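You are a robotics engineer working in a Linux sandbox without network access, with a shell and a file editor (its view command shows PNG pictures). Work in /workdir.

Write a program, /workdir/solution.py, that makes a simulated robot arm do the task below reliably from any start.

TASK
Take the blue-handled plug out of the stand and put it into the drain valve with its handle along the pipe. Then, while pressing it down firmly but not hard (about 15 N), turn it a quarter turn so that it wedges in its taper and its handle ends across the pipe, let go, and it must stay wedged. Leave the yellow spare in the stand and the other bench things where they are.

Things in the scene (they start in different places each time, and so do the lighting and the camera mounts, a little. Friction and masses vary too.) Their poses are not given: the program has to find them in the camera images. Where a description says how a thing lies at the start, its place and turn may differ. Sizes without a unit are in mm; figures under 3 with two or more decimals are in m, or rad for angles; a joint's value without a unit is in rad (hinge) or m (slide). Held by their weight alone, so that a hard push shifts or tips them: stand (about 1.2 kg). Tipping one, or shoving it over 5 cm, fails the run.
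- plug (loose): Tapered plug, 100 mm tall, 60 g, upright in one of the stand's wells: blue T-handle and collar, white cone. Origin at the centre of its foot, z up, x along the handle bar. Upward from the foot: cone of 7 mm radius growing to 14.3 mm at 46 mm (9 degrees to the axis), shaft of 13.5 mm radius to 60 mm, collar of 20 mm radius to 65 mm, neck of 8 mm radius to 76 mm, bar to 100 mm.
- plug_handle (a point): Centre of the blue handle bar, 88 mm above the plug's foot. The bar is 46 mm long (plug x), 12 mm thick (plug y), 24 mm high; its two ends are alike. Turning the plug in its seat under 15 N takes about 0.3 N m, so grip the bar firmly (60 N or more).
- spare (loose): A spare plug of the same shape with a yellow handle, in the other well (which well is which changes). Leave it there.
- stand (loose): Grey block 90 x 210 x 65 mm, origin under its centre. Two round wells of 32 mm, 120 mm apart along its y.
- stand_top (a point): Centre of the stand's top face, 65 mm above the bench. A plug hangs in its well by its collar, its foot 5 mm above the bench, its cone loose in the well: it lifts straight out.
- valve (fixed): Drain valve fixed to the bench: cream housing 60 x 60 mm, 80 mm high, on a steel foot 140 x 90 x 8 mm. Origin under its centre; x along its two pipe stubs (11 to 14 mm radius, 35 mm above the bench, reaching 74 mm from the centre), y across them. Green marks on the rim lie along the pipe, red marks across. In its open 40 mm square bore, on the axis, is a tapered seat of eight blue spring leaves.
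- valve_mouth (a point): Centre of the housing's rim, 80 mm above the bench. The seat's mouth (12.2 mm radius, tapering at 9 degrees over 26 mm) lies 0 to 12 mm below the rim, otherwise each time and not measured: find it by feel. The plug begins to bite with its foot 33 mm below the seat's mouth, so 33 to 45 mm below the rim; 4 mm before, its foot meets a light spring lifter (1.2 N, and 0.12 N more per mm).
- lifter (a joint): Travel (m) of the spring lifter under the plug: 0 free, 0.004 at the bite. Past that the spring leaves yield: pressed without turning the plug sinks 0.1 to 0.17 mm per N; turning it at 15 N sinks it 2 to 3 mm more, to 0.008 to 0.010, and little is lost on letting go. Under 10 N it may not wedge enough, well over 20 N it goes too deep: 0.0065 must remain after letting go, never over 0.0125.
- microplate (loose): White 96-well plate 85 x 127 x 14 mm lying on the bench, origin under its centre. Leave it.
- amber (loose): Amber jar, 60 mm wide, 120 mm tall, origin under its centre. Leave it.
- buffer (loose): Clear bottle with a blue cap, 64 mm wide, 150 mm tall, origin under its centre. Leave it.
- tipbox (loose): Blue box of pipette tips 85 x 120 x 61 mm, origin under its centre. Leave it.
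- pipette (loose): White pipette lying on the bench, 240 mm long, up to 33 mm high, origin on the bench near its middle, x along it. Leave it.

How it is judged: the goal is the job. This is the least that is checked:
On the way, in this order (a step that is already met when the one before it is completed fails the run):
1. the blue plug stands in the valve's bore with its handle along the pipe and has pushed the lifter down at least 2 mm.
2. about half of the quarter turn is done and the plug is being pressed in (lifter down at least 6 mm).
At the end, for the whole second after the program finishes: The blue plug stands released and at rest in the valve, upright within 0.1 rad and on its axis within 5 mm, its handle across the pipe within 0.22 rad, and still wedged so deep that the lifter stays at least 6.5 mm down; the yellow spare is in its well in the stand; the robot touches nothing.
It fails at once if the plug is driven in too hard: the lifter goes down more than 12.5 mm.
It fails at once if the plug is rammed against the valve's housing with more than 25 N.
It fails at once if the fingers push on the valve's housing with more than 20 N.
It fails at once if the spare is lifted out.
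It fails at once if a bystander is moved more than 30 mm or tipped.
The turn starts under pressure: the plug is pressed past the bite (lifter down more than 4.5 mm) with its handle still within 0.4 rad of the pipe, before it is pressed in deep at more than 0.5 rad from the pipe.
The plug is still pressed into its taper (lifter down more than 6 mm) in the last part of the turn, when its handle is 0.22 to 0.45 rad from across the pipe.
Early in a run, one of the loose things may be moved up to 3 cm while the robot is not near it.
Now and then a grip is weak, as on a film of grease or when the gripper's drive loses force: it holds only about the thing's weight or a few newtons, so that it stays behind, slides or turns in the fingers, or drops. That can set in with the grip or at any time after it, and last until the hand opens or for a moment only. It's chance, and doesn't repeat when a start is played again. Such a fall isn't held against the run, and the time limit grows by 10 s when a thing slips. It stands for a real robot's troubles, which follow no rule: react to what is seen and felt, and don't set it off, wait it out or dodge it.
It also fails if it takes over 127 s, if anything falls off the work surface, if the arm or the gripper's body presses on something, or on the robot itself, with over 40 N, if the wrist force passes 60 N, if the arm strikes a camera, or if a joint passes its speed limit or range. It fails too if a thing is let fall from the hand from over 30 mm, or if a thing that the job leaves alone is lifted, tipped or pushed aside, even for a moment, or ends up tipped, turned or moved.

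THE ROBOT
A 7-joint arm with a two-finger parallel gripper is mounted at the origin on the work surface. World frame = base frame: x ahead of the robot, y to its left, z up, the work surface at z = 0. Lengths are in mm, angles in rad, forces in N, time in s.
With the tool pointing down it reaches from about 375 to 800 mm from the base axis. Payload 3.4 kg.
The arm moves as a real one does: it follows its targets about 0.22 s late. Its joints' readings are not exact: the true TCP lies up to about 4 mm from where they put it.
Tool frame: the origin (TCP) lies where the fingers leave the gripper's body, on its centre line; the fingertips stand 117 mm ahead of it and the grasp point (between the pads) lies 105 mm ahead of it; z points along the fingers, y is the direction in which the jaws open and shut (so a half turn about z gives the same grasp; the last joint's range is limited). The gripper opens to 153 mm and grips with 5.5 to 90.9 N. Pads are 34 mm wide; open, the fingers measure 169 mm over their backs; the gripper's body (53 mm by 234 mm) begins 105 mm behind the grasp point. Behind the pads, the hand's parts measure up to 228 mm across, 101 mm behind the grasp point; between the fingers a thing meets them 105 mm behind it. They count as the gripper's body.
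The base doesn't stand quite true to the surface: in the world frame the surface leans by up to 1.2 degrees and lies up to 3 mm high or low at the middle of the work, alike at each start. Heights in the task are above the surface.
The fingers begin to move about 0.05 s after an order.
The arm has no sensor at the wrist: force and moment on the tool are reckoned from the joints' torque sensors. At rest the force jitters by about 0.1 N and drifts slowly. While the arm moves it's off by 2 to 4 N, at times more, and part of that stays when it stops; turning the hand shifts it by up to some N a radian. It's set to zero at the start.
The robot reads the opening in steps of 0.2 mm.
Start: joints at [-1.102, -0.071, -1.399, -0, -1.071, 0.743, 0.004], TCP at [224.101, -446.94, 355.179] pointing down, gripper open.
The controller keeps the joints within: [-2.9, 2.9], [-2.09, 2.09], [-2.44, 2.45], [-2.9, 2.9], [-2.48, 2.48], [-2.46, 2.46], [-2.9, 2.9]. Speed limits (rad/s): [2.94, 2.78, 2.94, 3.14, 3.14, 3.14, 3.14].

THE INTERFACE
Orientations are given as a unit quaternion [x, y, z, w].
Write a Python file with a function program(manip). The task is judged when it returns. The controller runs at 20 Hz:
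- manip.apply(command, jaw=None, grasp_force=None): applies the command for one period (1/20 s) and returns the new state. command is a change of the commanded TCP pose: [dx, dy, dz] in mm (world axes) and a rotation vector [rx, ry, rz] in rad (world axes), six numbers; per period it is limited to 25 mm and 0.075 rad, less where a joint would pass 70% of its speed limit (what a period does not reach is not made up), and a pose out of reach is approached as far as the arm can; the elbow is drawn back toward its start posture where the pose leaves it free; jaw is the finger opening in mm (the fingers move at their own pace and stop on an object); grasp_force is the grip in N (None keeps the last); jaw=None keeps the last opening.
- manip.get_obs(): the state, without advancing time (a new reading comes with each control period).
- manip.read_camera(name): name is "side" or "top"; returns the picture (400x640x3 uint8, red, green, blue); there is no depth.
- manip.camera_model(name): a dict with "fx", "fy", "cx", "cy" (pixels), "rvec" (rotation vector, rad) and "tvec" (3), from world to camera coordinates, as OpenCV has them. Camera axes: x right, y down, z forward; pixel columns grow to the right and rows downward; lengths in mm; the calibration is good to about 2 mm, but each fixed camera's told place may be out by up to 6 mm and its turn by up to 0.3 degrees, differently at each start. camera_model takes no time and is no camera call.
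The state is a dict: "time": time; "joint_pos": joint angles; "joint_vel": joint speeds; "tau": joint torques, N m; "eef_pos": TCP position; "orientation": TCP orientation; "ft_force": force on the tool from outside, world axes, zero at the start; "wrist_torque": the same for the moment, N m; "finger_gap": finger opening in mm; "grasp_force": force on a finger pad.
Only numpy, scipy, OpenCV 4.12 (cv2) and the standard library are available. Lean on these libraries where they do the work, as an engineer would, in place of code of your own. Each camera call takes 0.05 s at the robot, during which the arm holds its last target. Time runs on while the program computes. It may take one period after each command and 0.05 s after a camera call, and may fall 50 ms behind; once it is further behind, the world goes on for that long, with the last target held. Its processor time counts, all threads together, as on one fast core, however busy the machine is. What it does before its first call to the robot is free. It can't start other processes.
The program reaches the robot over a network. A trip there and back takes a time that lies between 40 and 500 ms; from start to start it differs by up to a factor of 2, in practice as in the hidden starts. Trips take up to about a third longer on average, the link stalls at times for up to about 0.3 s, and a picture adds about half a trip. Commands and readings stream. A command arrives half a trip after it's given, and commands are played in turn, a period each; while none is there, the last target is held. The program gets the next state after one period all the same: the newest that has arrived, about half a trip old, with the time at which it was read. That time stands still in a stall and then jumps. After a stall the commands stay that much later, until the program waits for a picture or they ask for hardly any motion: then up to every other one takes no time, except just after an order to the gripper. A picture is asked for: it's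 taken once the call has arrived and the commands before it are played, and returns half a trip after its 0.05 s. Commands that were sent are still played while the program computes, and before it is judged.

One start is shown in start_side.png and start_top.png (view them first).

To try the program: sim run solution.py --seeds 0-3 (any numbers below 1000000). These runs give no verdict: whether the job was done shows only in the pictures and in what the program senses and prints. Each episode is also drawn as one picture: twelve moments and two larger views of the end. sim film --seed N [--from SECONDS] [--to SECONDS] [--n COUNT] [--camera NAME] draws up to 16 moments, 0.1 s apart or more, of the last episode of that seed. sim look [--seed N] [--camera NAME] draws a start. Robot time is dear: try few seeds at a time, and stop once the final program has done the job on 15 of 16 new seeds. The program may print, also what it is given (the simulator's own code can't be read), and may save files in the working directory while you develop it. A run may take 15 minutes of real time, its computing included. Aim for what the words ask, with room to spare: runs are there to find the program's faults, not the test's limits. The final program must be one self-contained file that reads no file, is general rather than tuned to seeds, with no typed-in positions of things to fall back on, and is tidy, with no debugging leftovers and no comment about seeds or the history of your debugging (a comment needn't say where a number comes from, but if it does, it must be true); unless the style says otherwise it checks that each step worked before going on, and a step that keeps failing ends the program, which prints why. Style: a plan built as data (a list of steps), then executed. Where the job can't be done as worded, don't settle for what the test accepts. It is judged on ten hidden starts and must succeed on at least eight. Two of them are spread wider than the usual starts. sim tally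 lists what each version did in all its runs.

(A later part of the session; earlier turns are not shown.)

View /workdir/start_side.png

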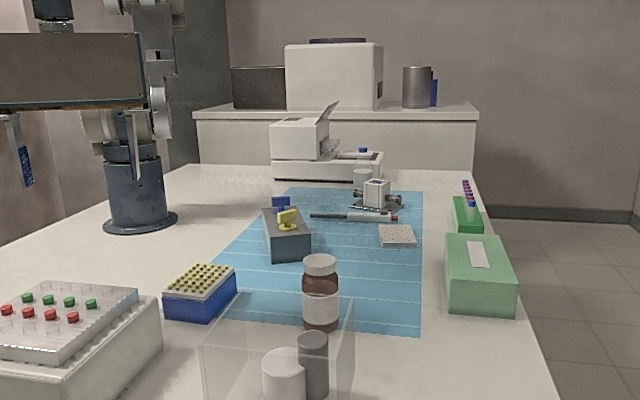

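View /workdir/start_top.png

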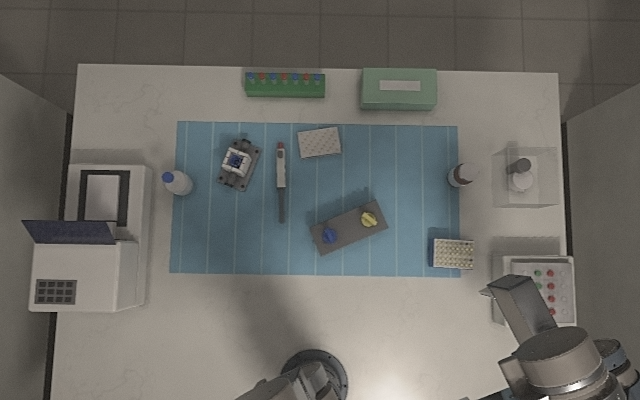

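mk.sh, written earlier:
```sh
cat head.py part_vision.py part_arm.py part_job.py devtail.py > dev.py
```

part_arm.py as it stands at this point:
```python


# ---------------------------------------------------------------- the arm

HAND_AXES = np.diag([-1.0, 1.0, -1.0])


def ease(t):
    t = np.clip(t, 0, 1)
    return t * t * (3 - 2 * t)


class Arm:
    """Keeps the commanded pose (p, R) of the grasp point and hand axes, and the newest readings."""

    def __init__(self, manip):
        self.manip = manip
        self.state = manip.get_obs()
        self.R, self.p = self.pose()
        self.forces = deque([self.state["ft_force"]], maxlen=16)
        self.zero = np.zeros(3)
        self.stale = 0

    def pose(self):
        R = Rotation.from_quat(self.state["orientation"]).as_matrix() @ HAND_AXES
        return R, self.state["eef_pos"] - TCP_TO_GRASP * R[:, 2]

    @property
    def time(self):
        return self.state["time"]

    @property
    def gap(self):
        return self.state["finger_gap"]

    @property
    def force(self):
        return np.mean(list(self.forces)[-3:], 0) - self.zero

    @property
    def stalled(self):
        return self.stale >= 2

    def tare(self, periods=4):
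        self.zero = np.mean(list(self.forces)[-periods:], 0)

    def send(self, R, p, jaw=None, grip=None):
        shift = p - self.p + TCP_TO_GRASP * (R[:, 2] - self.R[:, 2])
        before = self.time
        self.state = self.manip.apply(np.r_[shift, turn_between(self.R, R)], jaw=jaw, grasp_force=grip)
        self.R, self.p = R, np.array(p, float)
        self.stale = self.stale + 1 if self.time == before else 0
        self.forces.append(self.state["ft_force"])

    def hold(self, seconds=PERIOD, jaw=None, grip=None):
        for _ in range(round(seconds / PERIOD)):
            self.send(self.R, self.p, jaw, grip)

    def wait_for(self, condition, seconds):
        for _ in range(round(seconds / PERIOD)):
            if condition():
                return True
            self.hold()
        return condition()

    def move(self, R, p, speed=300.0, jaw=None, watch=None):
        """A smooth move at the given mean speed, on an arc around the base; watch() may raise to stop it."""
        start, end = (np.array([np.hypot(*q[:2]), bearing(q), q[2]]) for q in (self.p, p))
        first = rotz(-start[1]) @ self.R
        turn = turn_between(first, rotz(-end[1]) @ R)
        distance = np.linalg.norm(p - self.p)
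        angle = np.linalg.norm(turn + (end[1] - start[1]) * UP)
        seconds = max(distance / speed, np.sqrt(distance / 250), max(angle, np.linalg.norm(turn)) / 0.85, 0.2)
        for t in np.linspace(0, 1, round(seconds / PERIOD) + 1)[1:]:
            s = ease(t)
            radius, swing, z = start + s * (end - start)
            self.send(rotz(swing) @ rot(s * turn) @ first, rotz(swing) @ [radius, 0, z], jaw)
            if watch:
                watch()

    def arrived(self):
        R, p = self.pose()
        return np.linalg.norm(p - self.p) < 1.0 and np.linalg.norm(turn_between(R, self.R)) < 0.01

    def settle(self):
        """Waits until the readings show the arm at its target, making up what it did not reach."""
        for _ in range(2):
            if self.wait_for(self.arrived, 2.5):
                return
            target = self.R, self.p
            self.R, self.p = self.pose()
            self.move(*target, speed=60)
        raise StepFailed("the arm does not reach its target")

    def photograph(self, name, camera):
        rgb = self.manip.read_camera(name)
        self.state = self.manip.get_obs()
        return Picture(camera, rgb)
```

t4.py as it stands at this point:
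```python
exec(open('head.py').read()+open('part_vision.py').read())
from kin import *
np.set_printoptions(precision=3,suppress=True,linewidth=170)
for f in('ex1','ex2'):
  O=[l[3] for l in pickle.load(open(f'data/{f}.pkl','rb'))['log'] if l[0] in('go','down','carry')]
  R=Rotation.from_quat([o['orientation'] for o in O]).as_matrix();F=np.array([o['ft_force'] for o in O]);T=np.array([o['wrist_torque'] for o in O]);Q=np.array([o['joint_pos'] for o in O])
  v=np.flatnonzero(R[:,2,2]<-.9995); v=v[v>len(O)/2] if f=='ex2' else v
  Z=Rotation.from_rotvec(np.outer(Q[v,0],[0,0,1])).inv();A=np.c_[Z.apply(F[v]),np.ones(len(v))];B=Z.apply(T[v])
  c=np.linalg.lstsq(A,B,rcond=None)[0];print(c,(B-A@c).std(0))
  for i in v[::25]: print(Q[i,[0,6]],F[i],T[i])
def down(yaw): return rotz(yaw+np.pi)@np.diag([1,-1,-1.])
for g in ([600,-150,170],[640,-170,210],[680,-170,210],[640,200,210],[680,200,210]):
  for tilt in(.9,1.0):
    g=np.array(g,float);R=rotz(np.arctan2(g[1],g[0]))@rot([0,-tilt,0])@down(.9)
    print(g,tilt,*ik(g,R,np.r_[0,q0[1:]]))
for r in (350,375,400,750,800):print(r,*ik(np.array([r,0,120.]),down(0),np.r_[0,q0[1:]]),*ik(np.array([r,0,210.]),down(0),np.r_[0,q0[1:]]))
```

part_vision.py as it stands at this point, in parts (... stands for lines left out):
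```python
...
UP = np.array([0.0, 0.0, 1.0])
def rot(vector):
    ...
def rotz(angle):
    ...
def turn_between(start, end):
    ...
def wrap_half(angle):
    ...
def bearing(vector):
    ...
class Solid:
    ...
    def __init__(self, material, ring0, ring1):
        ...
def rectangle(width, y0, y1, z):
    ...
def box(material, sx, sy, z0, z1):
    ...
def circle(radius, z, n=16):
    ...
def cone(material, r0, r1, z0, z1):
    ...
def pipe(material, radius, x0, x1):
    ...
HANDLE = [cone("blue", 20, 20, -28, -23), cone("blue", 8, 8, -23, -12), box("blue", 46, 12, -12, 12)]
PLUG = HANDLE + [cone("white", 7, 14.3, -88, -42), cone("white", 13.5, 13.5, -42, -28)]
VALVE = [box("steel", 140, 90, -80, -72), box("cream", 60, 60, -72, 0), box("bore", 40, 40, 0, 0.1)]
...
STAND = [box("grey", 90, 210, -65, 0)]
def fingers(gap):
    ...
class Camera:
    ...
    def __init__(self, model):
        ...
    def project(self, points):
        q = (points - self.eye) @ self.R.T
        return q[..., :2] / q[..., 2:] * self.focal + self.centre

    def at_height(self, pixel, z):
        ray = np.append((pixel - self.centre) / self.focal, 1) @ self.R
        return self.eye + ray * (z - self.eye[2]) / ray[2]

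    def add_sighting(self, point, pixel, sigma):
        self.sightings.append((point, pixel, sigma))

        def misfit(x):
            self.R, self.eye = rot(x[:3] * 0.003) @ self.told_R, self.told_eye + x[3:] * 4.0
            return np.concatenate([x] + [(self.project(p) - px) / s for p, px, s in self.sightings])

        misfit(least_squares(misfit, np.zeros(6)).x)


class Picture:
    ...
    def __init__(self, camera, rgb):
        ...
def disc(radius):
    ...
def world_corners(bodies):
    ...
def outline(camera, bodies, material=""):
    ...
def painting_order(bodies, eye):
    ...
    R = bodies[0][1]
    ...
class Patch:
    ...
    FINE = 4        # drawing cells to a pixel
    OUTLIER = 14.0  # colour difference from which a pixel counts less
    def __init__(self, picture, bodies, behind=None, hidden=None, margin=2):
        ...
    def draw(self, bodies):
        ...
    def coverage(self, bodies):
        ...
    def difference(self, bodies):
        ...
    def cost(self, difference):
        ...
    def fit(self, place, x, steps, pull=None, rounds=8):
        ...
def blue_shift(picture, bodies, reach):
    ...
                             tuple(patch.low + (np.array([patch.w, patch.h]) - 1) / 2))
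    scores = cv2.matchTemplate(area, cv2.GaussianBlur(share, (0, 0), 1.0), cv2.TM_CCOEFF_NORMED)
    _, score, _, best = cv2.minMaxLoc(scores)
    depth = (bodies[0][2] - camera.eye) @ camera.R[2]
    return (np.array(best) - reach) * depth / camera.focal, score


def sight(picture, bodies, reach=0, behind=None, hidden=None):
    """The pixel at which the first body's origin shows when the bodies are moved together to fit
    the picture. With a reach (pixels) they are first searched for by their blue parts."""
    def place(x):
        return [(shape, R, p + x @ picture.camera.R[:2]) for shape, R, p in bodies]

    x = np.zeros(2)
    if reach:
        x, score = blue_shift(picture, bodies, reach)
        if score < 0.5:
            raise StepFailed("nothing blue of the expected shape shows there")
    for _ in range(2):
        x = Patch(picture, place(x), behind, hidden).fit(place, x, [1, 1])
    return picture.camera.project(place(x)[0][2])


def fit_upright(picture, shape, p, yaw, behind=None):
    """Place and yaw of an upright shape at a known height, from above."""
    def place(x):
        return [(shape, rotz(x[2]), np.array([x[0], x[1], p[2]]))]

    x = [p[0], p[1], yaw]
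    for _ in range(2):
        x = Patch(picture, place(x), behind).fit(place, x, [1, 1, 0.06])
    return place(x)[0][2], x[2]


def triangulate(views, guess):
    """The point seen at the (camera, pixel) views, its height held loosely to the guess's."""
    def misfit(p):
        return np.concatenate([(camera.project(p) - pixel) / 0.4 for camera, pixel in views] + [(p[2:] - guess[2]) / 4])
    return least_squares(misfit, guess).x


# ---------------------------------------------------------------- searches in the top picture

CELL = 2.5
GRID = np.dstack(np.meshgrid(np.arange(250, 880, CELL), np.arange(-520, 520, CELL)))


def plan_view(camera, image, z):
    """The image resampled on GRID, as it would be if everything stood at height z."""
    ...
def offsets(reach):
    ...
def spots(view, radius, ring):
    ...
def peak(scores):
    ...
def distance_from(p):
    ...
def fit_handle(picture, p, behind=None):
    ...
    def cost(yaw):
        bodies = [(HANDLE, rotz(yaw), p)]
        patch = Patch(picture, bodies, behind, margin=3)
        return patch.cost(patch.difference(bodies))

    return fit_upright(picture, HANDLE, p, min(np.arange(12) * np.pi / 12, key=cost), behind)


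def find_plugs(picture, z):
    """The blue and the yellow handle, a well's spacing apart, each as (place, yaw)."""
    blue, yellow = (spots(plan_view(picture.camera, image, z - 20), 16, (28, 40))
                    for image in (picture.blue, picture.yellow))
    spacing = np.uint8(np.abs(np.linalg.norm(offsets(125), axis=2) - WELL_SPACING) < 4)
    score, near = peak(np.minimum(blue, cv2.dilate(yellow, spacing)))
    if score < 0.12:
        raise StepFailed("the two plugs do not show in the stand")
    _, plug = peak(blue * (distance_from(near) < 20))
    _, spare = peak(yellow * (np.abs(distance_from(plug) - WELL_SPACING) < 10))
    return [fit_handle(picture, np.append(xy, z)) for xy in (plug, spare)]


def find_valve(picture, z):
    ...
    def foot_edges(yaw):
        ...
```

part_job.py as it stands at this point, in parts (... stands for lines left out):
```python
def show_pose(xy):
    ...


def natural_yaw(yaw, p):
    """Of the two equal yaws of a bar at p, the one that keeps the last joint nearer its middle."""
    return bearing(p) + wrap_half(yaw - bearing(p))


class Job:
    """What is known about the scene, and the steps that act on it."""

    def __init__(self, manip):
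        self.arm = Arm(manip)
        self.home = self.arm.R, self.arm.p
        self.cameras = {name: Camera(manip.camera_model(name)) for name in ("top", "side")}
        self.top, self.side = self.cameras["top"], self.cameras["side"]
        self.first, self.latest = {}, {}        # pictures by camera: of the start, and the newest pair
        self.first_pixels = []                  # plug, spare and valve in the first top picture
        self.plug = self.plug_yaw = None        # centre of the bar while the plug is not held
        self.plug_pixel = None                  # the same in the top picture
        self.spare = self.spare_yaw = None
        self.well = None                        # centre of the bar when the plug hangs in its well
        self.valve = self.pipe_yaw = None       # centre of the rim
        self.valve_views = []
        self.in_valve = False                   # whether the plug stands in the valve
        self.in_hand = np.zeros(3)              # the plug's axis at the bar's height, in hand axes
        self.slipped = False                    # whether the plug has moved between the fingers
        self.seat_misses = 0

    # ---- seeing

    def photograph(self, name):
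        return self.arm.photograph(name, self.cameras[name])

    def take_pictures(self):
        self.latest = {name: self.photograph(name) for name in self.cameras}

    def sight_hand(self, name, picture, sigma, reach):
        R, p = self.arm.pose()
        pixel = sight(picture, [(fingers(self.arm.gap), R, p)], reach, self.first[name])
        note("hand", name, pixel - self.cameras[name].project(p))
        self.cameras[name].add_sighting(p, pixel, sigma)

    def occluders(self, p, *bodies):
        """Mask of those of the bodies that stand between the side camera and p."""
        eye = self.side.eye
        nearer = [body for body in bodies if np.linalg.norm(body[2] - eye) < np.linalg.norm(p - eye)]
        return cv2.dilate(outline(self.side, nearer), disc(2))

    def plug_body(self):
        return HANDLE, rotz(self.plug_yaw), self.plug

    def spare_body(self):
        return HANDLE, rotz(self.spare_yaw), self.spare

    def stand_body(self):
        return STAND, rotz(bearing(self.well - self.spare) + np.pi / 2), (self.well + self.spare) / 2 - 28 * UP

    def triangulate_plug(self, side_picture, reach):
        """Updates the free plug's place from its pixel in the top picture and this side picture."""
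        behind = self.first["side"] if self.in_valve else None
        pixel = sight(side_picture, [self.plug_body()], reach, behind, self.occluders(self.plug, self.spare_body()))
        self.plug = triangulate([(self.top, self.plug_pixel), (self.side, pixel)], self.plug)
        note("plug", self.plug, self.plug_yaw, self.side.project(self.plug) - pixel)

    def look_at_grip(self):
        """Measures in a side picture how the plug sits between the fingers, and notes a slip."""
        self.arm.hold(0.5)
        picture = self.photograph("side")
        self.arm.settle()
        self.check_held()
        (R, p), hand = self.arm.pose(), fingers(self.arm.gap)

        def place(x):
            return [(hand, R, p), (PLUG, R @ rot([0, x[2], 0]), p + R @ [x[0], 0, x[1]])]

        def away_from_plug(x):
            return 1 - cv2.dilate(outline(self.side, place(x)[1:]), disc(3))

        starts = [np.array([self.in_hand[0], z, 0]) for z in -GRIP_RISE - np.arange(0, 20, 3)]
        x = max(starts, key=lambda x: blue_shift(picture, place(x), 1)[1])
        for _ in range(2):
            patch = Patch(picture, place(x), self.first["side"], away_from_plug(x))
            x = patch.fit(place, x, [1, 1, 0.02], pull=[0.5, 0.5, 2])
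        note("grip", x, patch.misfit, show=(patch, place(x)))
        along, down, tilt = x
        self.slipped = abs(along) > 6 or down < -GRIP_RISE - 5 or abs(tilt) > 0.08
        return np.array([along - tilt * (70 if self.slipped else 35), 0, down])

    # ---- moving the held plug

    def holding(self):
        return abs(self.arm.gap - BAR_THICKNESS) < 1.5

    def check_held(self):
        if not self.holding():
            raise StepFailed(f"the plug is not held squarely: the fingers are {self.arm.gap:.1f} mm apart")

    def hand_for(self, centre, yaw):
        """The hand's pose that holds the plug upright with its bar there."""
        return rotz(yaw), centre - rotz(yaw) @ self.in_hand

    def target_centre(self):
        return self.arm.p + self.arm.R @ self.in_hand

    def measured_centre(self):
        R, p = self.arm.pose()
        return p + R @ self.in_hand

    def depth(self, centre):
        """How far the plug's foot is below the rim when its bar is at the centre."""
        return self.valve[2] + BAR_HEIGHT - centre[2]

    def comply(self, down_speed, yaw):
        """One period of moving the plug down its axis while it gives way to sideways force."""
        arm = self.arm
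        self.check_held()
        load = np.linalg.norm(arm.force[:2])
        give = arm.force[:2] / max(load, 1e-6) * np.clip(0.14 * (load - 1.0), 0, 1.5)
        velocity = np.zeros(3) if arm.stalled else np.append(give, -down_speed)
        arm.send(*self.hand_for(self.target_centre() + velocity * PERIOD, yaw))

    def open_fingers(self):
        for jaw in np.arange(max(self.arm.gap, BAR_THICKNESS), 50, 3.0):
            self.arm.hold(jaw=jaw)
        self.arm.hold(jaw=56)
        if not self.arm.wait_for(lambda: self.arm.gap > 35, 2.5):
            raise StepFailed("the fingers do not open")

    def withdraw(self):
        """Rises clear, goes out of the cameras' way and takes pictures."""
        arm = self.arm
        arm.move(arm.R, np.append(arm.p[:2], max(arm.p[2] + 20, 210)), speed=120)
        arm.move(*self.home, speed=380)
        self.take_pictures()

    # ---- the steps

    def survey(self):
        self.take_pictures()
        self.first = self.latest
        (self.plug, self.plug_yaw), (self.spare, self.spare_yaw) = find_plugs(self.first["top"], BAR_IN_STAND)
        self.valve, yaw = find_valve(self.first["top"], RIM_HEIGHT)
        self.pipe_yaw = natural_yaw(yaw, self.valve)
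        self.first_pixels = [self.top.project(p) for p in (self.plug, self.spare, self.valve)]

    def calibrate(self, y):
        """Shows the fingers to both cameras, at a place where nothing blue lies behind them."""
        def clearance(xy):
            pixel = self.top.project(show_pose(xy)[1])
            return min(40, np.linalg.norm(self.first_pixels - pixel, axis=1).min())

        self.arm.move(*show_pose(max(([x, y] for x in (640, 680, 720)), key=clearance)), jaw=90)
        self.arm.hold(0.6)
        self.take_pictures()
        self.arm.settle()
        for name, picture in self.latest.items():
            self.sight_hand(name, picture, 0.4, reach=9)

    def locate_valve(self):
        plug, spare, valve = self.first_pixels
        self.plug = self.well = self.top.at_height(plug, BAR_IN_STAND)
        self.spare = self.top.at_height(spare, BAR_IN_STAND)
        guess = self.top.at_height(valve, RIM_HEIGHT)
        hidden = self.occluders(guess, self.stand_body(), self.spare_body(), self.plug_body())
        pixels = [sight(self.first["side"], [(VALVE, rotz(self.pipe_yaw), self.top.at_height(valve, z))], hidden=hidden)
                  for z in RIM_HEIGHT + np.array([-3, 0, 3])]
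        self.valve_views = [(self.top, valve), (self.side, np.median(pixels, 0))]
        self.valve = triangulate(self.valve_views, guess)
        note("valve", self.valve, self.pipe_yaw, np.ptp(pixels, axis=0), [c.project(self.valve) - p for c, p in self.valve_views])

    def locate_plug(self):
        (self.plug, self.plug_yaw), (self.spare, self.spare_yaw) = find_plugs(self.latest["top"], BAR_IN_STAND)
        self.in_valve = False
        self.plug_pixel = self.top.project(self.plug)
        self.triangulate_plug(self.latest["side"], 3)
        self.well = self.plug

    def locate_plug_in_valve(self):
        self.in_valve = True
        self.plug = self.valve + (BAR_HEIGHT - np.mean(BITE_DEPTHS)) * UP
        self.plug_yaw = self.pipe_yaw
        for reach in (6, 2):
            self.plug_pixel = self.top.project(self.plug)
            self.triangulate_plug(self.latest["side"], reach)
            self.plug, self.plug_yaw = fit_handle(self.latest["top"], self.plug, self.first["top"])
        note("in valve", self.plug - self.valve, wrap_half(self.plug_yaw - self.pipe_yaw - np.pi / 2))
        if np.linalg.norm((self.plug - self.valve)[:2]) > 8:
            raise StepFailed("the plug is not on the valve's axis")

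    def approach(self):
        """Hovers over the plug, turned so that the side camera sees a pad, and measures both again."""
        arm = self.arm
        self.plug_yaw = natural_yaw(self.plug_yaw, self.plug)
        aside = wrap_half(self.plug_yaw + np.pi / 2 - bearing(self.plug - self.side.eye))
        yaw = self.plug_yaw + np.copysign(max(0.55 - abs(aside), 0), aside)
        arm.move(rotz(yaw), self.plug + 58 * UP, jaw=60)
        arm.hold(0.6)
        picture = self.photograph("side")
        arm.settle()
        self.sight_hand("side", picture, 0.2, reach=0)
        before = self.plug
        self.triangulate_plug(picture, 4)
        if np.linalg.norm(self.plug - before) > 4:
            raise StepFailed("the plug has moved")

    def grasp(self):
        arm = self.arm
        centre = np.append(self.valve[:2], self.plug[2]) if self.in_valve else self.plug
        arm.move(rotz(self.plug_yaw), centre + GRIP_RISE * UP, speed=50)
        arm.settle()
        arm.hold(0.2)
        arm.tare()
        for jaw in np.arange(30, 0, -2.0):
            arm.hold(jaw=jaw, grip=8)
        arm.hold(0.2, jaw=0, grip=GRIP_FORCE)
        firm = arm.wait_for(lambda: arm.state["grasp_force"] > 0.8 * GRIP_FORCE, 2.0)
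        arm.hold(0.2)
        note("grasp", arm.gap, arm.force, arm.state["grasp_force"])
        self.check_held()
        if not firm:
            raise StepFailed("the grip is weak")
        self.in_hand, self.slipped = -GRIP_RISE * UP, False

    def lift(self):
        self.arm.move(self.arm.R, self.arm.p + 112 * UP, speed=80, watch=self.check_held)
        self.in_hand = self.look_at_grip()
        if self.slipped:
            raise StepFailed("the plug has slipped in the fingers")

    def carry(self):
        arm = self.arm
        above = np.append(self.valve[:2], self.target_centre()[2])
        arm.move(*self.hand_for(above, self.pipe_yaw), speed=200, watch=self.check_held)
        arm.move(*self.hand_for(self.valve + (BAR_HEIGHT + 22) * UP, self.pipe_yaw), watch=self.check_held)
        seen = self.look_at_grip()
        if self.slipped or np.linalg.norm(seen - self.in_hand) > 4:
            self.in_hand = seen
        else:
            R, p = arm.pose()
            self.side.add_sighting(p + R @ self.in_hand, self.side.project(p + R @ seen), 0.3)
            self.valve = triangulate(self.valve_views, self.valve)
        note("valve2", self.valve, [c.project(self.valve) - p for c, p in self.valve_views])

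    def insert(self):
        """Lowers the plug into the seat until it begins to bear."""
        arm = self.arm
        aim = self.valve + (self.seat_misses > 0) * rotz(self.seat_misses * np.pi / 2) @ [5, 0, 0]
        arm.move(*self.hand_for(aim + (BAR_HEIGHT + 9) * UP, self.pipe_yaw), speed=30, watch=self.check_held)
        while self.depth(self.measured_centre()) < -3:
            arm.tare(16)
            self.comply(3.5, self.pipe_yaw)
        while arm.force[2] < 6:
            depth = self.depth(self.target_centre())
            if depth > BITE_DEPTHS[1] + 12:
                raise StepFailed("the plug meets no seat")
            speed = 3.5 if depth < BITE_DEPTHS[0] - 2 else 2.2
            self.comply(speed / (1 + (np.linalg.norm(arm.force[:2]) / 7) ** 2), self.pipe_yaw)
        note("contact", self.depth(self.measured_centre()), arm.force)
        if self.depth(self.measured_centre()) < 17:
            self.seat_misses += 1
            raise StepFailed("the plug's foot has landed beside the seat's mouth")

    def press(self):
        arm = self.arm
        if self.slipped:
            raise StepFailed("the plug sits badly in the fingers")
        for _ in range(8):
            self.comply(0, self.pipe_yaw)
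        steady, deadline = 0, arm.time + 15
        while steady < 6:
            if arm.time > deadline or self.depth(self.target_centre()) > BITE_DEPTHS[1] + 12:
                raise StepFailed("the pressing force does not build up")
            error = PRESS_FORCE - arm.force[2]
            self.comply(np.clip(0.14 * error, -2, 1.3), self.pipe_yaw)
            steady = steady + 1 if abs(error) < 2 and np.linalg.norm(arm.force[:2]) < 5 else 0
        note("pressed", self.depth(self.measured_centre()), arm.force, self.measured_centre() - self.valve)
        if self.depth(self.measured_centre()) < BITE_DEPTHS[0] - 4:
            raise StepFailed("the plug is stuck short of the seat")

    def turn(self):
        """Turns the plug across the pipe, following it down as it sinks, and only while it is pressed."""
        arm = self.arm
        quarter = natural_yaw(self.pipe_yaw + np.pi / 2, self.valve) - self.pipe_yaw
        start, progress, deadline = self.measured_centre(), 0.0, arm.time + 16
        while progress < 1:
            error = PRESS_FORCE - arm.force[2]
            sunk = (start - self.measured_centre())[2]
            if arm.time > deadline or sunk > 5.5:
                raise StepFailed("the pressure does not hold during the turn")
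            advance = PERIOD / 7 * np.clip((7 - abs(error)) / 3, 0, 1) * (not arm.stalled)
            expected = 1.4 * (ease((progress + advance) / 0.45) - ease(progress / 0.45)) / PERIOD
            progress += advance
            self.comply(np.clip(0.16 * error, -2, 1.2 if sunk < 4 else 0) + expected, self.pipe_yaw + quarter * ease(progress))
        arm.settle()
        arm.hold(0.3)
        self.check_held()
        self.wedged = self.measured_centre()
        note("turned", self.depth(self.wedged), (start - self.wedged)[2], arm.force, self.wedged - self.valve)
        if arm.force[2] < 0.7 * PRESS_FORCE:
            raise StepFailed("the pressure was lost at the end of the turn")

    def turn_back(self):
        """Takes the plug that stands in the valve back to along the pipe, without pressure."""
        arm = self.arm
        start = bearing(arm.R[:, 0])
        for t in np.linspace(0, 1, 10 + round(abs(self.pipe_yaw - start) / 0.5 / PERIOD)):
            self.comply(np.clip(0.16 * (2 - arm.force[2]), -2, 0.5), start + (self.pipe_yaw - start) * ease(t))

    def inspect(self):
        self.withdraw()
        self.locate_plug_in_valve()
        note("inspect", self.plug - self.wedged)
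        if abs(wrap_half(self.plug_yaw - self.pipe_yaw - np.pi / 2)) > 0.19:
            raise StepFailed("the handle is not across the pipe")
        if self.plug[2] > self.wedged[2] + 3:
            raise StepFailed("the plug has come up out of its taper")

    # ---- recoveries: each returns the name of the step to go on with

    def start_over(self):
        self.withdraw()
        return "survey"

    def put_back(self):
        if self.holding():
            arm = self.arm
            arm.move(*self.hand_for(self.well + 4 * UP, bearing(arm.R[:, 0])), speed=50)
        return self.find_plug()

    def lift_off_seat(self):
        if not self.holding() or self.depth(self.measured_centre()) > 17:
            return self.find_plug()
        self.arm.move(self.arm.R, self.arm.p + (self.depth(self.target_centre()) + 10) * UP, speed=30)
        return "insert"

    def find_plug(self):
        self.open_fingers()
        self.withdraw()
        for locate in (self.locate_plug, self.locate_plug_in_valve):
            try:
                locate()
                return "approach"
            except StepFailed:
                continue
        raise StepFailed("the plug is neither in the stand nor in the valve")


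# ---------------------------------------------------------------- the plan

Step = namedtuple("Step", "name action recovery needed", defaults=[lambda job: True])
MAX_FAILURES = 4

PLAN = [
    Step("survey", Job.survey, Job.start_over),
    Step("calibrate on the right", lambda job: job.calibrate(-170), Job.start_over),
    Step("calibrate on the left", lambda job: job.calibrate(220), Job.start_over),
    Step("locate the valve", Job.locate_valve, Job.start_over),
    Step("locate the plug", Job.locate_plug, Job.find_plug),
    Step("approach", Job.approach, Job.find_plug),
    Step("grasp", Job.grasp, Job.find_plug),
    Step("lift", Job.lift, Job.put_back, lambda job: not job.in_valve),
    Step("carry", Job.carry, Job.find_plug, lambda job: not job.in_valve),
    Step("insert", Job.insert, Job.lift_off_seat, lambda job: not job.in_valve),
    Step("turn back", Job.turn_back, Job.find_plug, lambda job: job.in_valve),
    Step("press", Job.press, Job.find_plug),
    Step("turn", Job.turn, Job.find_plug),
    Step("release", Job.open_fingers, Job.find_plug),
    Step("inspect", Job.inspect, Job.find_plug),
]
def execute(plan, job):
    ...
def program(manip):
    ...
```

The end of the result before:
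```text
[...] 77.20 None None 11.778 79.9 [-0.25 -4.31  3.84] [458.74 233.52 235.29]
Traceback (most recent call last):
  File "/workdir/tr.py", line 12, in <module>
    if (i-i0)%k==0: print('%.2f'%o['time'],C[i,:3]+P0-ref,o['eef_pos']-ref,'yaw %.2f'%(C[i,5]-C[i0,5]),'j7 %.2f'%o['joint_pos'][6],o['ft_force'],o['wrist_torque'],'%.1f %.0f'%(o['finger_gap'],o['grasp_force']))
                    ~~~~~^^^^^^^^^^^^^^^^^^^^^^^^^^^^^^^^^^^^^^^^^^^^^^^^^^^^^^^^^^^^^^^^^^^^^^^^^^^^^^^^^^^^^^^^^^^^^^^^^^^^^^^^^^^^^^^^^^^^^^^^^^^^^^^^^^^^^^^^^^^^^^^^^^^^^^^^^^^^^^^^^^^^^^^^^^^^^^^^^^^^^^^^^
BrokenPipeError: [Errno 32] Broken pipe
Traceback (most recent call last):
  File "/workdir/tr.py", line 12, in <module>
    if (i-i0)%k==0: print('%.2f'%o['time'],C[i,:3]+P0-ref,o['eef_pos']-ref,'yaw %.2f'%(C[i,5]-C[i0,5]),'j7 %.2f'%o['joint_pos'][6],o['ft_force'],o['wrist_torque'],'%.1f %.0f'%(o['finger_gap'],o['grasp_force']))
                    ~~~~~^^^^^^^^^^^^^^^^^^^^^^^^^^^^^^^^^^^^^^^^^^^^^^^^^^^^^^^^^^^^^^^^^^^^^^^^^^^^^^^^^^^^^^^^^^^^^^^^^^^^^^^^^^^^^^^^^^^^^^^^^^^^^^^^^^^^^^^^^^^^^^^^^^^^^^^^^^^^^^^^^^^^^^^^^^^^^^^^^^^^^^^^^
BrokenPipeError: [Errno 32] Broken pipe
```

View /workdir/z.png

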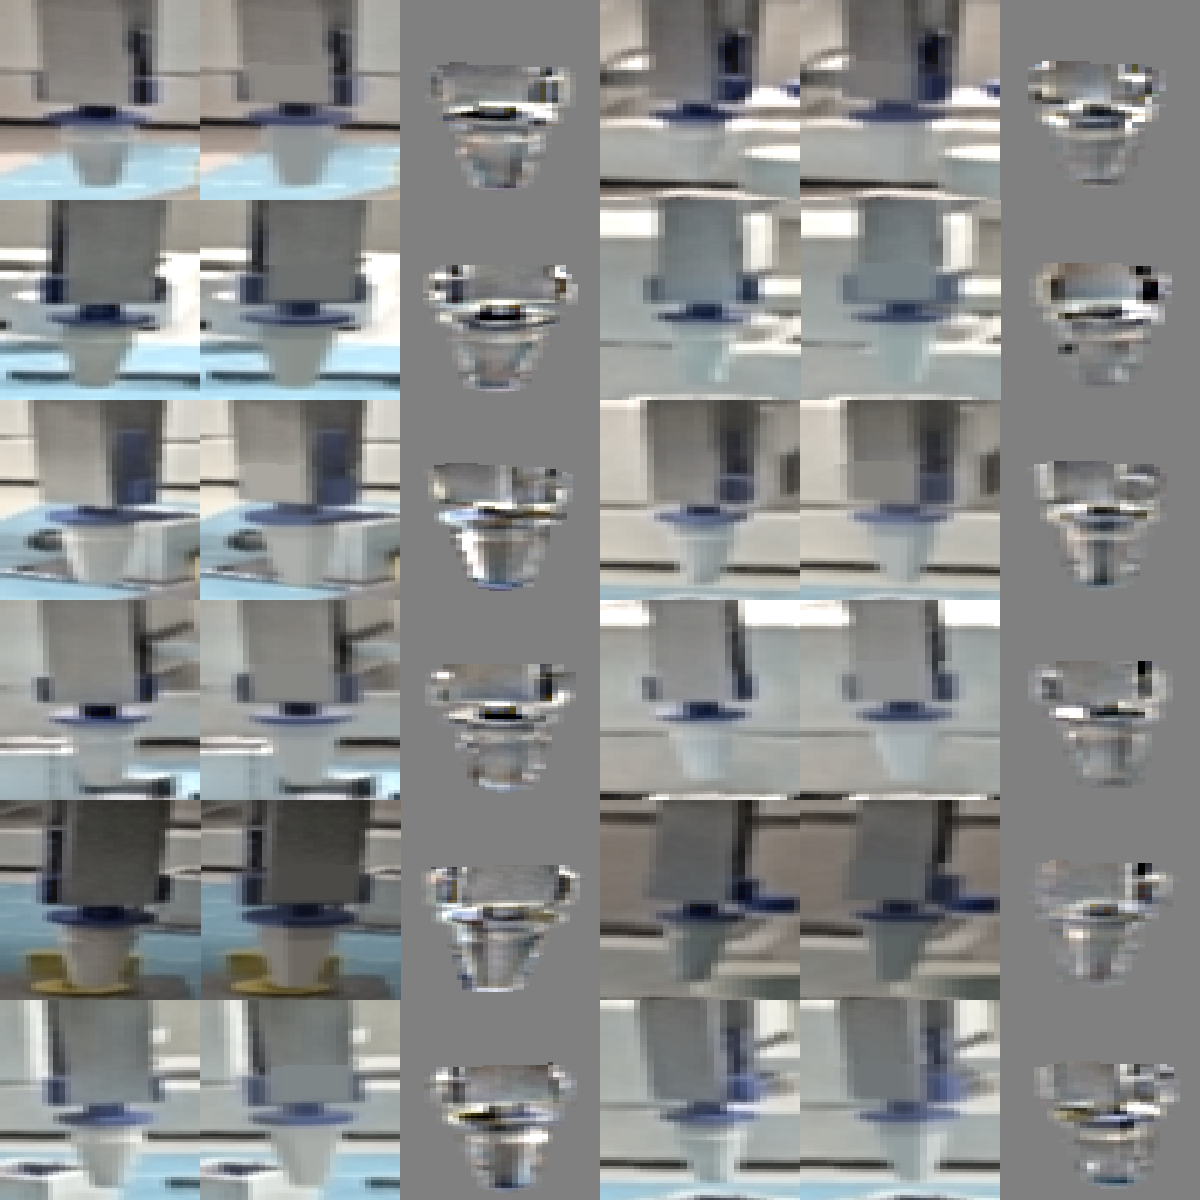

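```bash
cd /workdir; cat > ed.py <<'E'
class Ed:
    def __init__(s,f): s.f=f; s.s=open(f).read()
    def r(s,a,b):
        assert s.s.count(a)==1,(s.s.count(a),a); s.s=s.s.replace(a,b); return s
    def span(s,a,b,new):
        i=s.s.index(a); j=s.s.index(b,i+1); s.s=s.s[:i]+new+s.s[j:]; return s
    def w(s): open(s.f,'w').write(s.s)
E
python3 - <<'E'
from ed import Ed
e=Ed('part_arm.py')
e.r("        self.R, self.p = self.pose()\n        self.forces","        self.offset = np.zeros(3)               # from where the joints put the hand to where it is seen\n        self.R, self.p = self.pose()\n        self.forces")
e.r('''        return R, self.state["eef_pos"] - TCP_TO_GRASP * R[:, 2]
''','''        return R, self.state["eef_pos"] - TCP_TO_GRASP * R[:, 2] + self.offset

    def correct(self, shift):
        """Takes note that the hand is seen this far from where it was thought to be."""
        self.offset, self.p = self.offset + shift, self.p + shift
''')
e.r("speed=300.0","speed=270.0")
e.r("distance = np.linalg.norm(p - self.p)","distance = np.linalg.norm((end - start) * [1, max(start[0], end[0]), 1])")
e.r('"""Waits until the readings show the arm at its target, making up what it did not reach."""','"""Waits until the arm is at its target, making up what it did not reach: for free space only."""')
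e.w()
e=Ed('part_vision.py')
e.r('''def sight(picture, bodies, reach=0, behind=None, hidden=None):
    """The pixel at which the first body's origin shows when the bodies are moved together to fit
    the picture. With a reach (pixels) they are first searched for by their blue parts."""''','''def sight(picture, bodies, reach=0, behind=None, hidden=None):
    """Where the first body's origin comes to lie when the bodies are moved across the view to fit
    the picture. With a reach (pixels) they are first searched for by their blue parts."""''')
e.r("        if score < 0.5:\n","        note('blue', score)\n        if score < 0.5:\n")
e.r("    return picture.camera.project(place(x)[0][2])","    return place(x)[0][2]")
e.span("def triangulate","# ------",'''def triangulate(views, guess):
    """The point seen at the (camera, pixel, sigma) views, its height held loosely to the guess's."""
    def misfit(p):
        return np.concatenate([(camera.project(p) - pixel) / sigma for camera, pixel, sigma in views]
                              + [(p[2:] - guess[2]) / 4])

    return least_squares(misfit, guess).x


''')
e.r("def find_plugs(picture, z):","def find_plugs(picture, z, valve):")
e.r("    spacing = np","    blue *= distance_from(valve) > 45\n    spacing = np")
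e.r("    def add_sighting(self, point, pixel, sigma):\n        self.sightings.append((point, pixel, sigma))","    def add_sighting(self, point, seen):\n        \"\"\"Refits the pose, given that a known point shows where the point `seen` would.\"\"\"\n        self.sightings.append((point, self.project(seen)))")
e.r("(self.project(p) - px) / s for p, px, s in self.sightings","(self.project(p) - pixel) / 0.4 for p, pixel in self.sightings")
e.w()
e=Ed('part_job.py')
e.r("        self.valve_views = []\n","        self.wedged = None                      # centre of the bar at the end of the turn\n")
e.r('''    def photograph(self, name):
        return self.arm.photograph(name, self.cameras[name])

    def take_pictures(self):
        self.latest = {name: self.photograph(name) for name in self.cameras}
''','''    def take_pictures(self):
        self.latest = {name: self.arm.photograph(name, camera) for name, camera in self.cameras.items()}

    def side_picture(self):
        self.arm.settle()
        return self.arm.photograph("side", self.side)

    def triangulate(self, top_pixel, seen_from_side):
        views = [(self.top, top_pixel, 0.4), (self.side, self.side.project(seen_from_side), 0.25)]
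        return triangulate(views, seen_from_side)
''')
e.span("    def sight_hand","    def occluders",'''    def sight_hand(self, picture, behind, reach):
        return sight(picture, [(fingers(self.arm.gap), *self.arm.pose())], reach, behind)

''')
e.span("        pixel = sight(side_picture","    def look_at_grip",'''        seen = sight(side_picture, [self.plug_body()], reach, behind, self.occluders(self.plug, self.spare_body()))
        self.plug = self.triangulate(self.plug_pixel, seen)
        note("plug", self.plug, self.plug_yaw, self.plug - seen)

''')
e.r('''        self.arm.hold(0.5)
        picture = self.photograph("side")
        self.arm.settle()
''','''        picture = self.side_picture()
''')
e.r("self.slipped = abs(along) > 6 or down < -GRIP_RISE - 5 or abs(tilt) > 0.08","self.slipped = abs(along) > 8 or down < -GRIP_RISE - 5 or abs(tilt) > 0.09")
e.r('''    def hand_for(self''','''    def check_firm(self):
        if self.arm.state["grasp_force"] < 0.6 * GRIP_FORCE:
            raise StepFailed("the grip is weak")

    def check_free(self):
        if self.arm.force[2] > 12:
            raise StepFailed("the way down is blocked")

    def hand_for(self''')
e.r('''    def open_fingers(self):''','''    def lower_hand(self, R, p, speed):
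        arm = self.arm
        arm.tare()
        arm.move(R, p, speed, watch=self.check_free)
        if not arm.wait_for(arm.arrived, 2.0):
            raise StepFailed("the hand does not get down")
        self.check_free()

    def close_fingers(self, widest):
        """Closes softly, so that the plug can settle between the pads, and then grips."""
        arm = self.arm
        for jaw in np.arange(widest + 10, 0, -2.0):
            arm.hold(jaw=jaw, grip=8)
        if not arm.wait_for(lambda: arm.gap < widest, 2.0):
            raise StepFailed("the fingers meet the plug askew")
        arm.hold(jaw=0, grip=GRIP_FORCE)
        arm.wait_for(lambda: arm.state["grasp_force"] > 0.8 * GRIP_FORCE, 2.0)
        self.check_firm()

    def open_fingers(self):''')
e.r("        arm.move(*self.home, speed=380)\n","        arm.move(*self.home)\n")
e.span("        (self.plug, self.plug_yaw), (self.spare, self.spare_yaw) = find_plugs(self.first","        self.first_pixels = [self.top",'''        self.valve, yaw = find_valve(self.first["top"], RIM_HEIGHT)
        self.pipe_yaw = natural_yaw(yaw, self.valve)
        self.find_plugs()
''')
e.r('''    def plug_body(self):''','''    def find_plugs(self):
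        found = find_plugs(self.latest["top"], BAR_IN_STAND, self.valve)
        (self.plug, self.plug_yaw), (self.spare, self.spare_yaw) = found

    def plug_body(self):''')
e.r('''        (self.plug, self.plug_yaw), (self.spare, self.spare_yaw) = find_plugs(self.latest["top"], BAR_IN_STAND)
''','''        self.find_plugs()
''')
e.span("        self.arm.hold(0.6)\n        self.take_pictures()","    def locate_valve",'''        self.arm.settle()
        self.take_pictures()
        for name, camera in self.cameras.items():
            seen = self.sight_hand(self.latest[name], self.first[name], reach=9)
            note("hand", name, seen - self.arm.pose()[1])
            camera.add_sighting(self.arm.pose()[1], seen)

''')
e.span("        pixels = [sight(self.first","    def locate_plug(",'''        seen = [sight(self.first["side"], [(VALVE, rotz(self.pipe_yaw), self.top.at_height(valve, z))], hidden=hidden)
                for z in RIM_HEIGHT + np.array([-4, -1, 2])]
        self.valve = self.triangulate(valve, np.median(seen, 0))
        note("valve", self.valve, self.pipe_yaw, np.ptp(seen, axis=0), self.valve - np.median(seen, 0))

''')
e.span('''        arm.hold(0.6)
        picture = self.photograph("side")''',"        before = self.plug",'''        picture = self.side_picture()
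        arm.correct(self.sight_hand(picture, self.first["side"], reach=0) - arm.pose()[1])
        note("offset", arm.offset)
''')
e.r("before) > 4:","before) > 3:")
e.span("        arm.move(rotz(self.plug_yaw), centre + GRIP_RISE",'        note("grasp"','''        self.lower_hand(rotz(self.plug_yaw), centre + GRIP_RISE * UP, 50)
        arm.hold(0.2)
        arm.tare()
        self.close_fingers(19)
''')
e.r('''        if not firm:
            raise StepFailed("the grip is weak")
''','')
e.r('''        if self.slipped:
            raise StepFailed("the plug has slipped''','''        self.check_firm()
        if self.slipped:
            raise StepFailed("the plug has slipped''')
e.span("        if self.slipped or np.linalg","    def insert",'''        if self.slipped:
            self.in_hand = seen
        else:
            across_view = self.side.R[:2]
            arm.correct(across_view @ arm.R @ (seen - self.in_hand) @ across_view)
        note("offset", arm.offset)

''')
e.r("aim = self.valve + (self.seat_misses > 0) *","aim = self.valve + (self.seat_misses > 0 and not self.slipped) *")
e.r("            error = PRESS_FORCE - arm.force[2]\n            self.comply(np.clip(0.14","            self.check_firm()\n            error = PRESS_FORCE - arm.force[2]\n            self.comply(np.clip(0.14")
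e.span("        while progress < 1:","        self.wedged = self.measured",'''        while progress < 1:
            self.check_firm()
            error = PRESS_FORCE - arm.force[2]
            sunk = (start - self.measured_centre())[2]
            if arm.time > deadline or sunk > 5.5:
                raise StepFailed("the pressure does not hold during the turn")
            advance = 0 if arm.stalled else PERIOD / 7 * np.clip((7 - abs(error)) / 3, 0, 1)
            speed = np.clip(0.16 * error, -2, 1.2) + (usual_sink(progress + advance) - usual_sink(progress)) / PERIOD
            progress += advance
            self.comply(speed if sunk < 4.2 else min(speed, 0), self.pipe_yaw + quarter * ease(progress))
        if not arm.wait_for(lambda: abs(turn_between(arm.pose()[0], arm.R)[2]) < 0.015, 2.5):
            raise StepFailed("the hand does not complete the turn")
        self.check_held()
        self.check_firm()
''')
e.r('''class Job:''','''def usual_sink(progress):
    """About how far a plug pressed at 15 N has sunk by this share of the turn; most comes early."""
    return 1.5 * ease(progress / 0.45) + 0.9 * progress


class Job:''')
e.r("            self.comply(np.clip(0.16 * (2 -","            self.check_firm()\n            self.comply(np.clip(0.16 * (2 -")
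e.span("    def put_back","    def find_plug(",'''    def put_back(self):
        if self.holding():
            R, p = self.hand_for(self.well + 4 * UP, bearing(self.arm.R[:, 0]))
            self.arm.move(R, np.append(p[:2], self.arm.p[2]), speed=200)
            self.arm.move(R, p, speed=60)
            self.arm.wait_for(self.arm.arrived, 1.5)
        return self.find_plug()

    def lift_off_seat(self):
        if not self.holding() or self.depth(self.measured_centre()) > 17:
            return self.find_plug()
        self.arm.move(self.arm.R, self.arm.p + (self.depth(self.target_centre()) + 30) * UP, speed=40)
        return "carry"

''')
e.r('Job.carry, Job.find_plug','Job.carry, Job.put_back')
e.w()
E
sh mk.sh; sim run dev.py --seeds 8-9
```

```text
seed 8: ran (57.2 s, 1.03 s of it while the program computed)
  peaks (forces smoothed over 0.04 s; joint_speed as a share of its limit): {'wrist_N': 16.47, 'joint_speed': 0.29}
  printed:
    4.6 blue 0.96
    4.6 hand top [ 1.14 -6.41  0.23]
    4.6 blue 0.98
    4.6 hand side [-0.6  -0.14 -0.02]
    8.3 blue 0.9
    8.3 hand top [3.09 2.41 0.3 ]
    8.3 blue 0.94
    8.3 hand side [ 2.28  0.28 -0.74]
    8.3 valve [397.68 182.64  79.75] 0.34 [0.67 2.34 0.89] [ 0.08 -0.3   0.08]
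    8.3 blue 0.92
    8.3 plug [ 529.07 -106.95   89.47] 2.72 [-0.11  0.63 -0.21]
    12.8 offset [-0.17 -0.09 -0.17]
    12.8 blue 0.93
    12.8 plug [ 529.09 -106.94   89.5 ] -0.43 [0.05 0.01 0.  ]
    16.5 grasp 11.78 [ 0.5  -0.18 -1.56] 79.97
    18.6 grip [-0.94 -2.75  0.02] 0.38
    21.9 grip [ 0.14 -2.18 -0.01] 0.37
    21.9 offset [1.69 0.52 0.42]
    39.8 contact 40.22 [-1.87  3.58  6.06]
    42.0 pressed 41.21 [-2.28  1.38 13.78] [-0.23  0.69 46.79]
    49.3 turned 44.23 3.02 [-0.89  2.13 15.55] [ 0.13  0.89 43.77]
    54.4 blue 0.55
    54.4 plug [397.48 183.47 122.86] 0.34 [-0.62  2.41 -0.56]
    54.4 blue 0.79
    54.4 plug [397.7  182.79 121.75] 1.9 [ 0.16  0.47 -0.08]
    54.4 in valve [ 0.64  0.34 42.  ] -0.01
    54.4 inspect [ 0.51 -0.55 -1.77]
    55.6 s: the plug is wedged in the valve with its handle across the pipe
    /workdir/data/r_40849.pkl
seed 9: ran (54.74 s, 0.97 s of it while the program computed)
  peaks (forces smoothed over 0.04 s; joint_speed as a share of its limit): {'wrist_N': 16.8, 'joint_speed': 0.33}
  printed:
    4.0 blue 0.92
    4.0 hand top [ 6.9  -0.88  0.91]
    4.0 blue 0.89
    4.0 hand side [-4.34 -0.17  2.55]
    7.5 blue 0.81
    7.5 hand top [3.53 1.8  0.46]
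    7.5 blue 0.76
    7.5 hand side [0.75 0.46 0.92]
    7.5 valve [594.19 227.04  79.69] 0.31 [0.37 2.54 0.58] [ 0.03 -0.29  0.07]
    7.5 blue 0.75
    7.5 plug [555.1  -95.63  89.86] 2.56 [-0.5   0.55 -0.26]
    11.8 offset [1.14 0.32 0.2 ]
    11.8 blue 0.72
    11.8 plug [554.82 -95.7   89.83] -0.58 [-0.28 -0.07 -0.04]
    15.2 grasp 11.78 [ 0.65  0.05 -0.63] 79.98
    17.2 grip [-1.34 -3.02  0.01] 0.29
    20.5 grip [-1.69 -2.03  0.  ] 0.27
    20.5 offset [0.79 0.52 1.09]
    37.3 contact 37.6 [-0.84  2.72  6.28]
    39.9 pressed 38.53 [-1.49  1.08 13.52] [-0.15  1.14 49.47]
    47.1 turned 41.65 3.12 [-2.72 -0.1  14.7 ] [-0.49  1.37 46.35]
    52.1 blue 0.52
    52.1 plug [592.74 228.24 119.15] 0.31 [ 0.72  4.47 -0.67]
    52.1 blue 0.7
    52.1 plug [594.76 225.73 125.36] 1.86 [ 0.81 -2.53  0.66]
    52.1 in valve [ 1.5  -1.07 45.67] -0.03
    52.1 inspect [ 1.99 -2.44 -0.67]
    53.1 s: the plug is wedged in the valve with its handle across the pipe
    /workdir/data/r_1975.pkl
seed 8 drawn, picture: /workdir/pics/film_24_8.png
seed 9 drawn, picture: /workdir/pics/film_24_9.png
2 run
```

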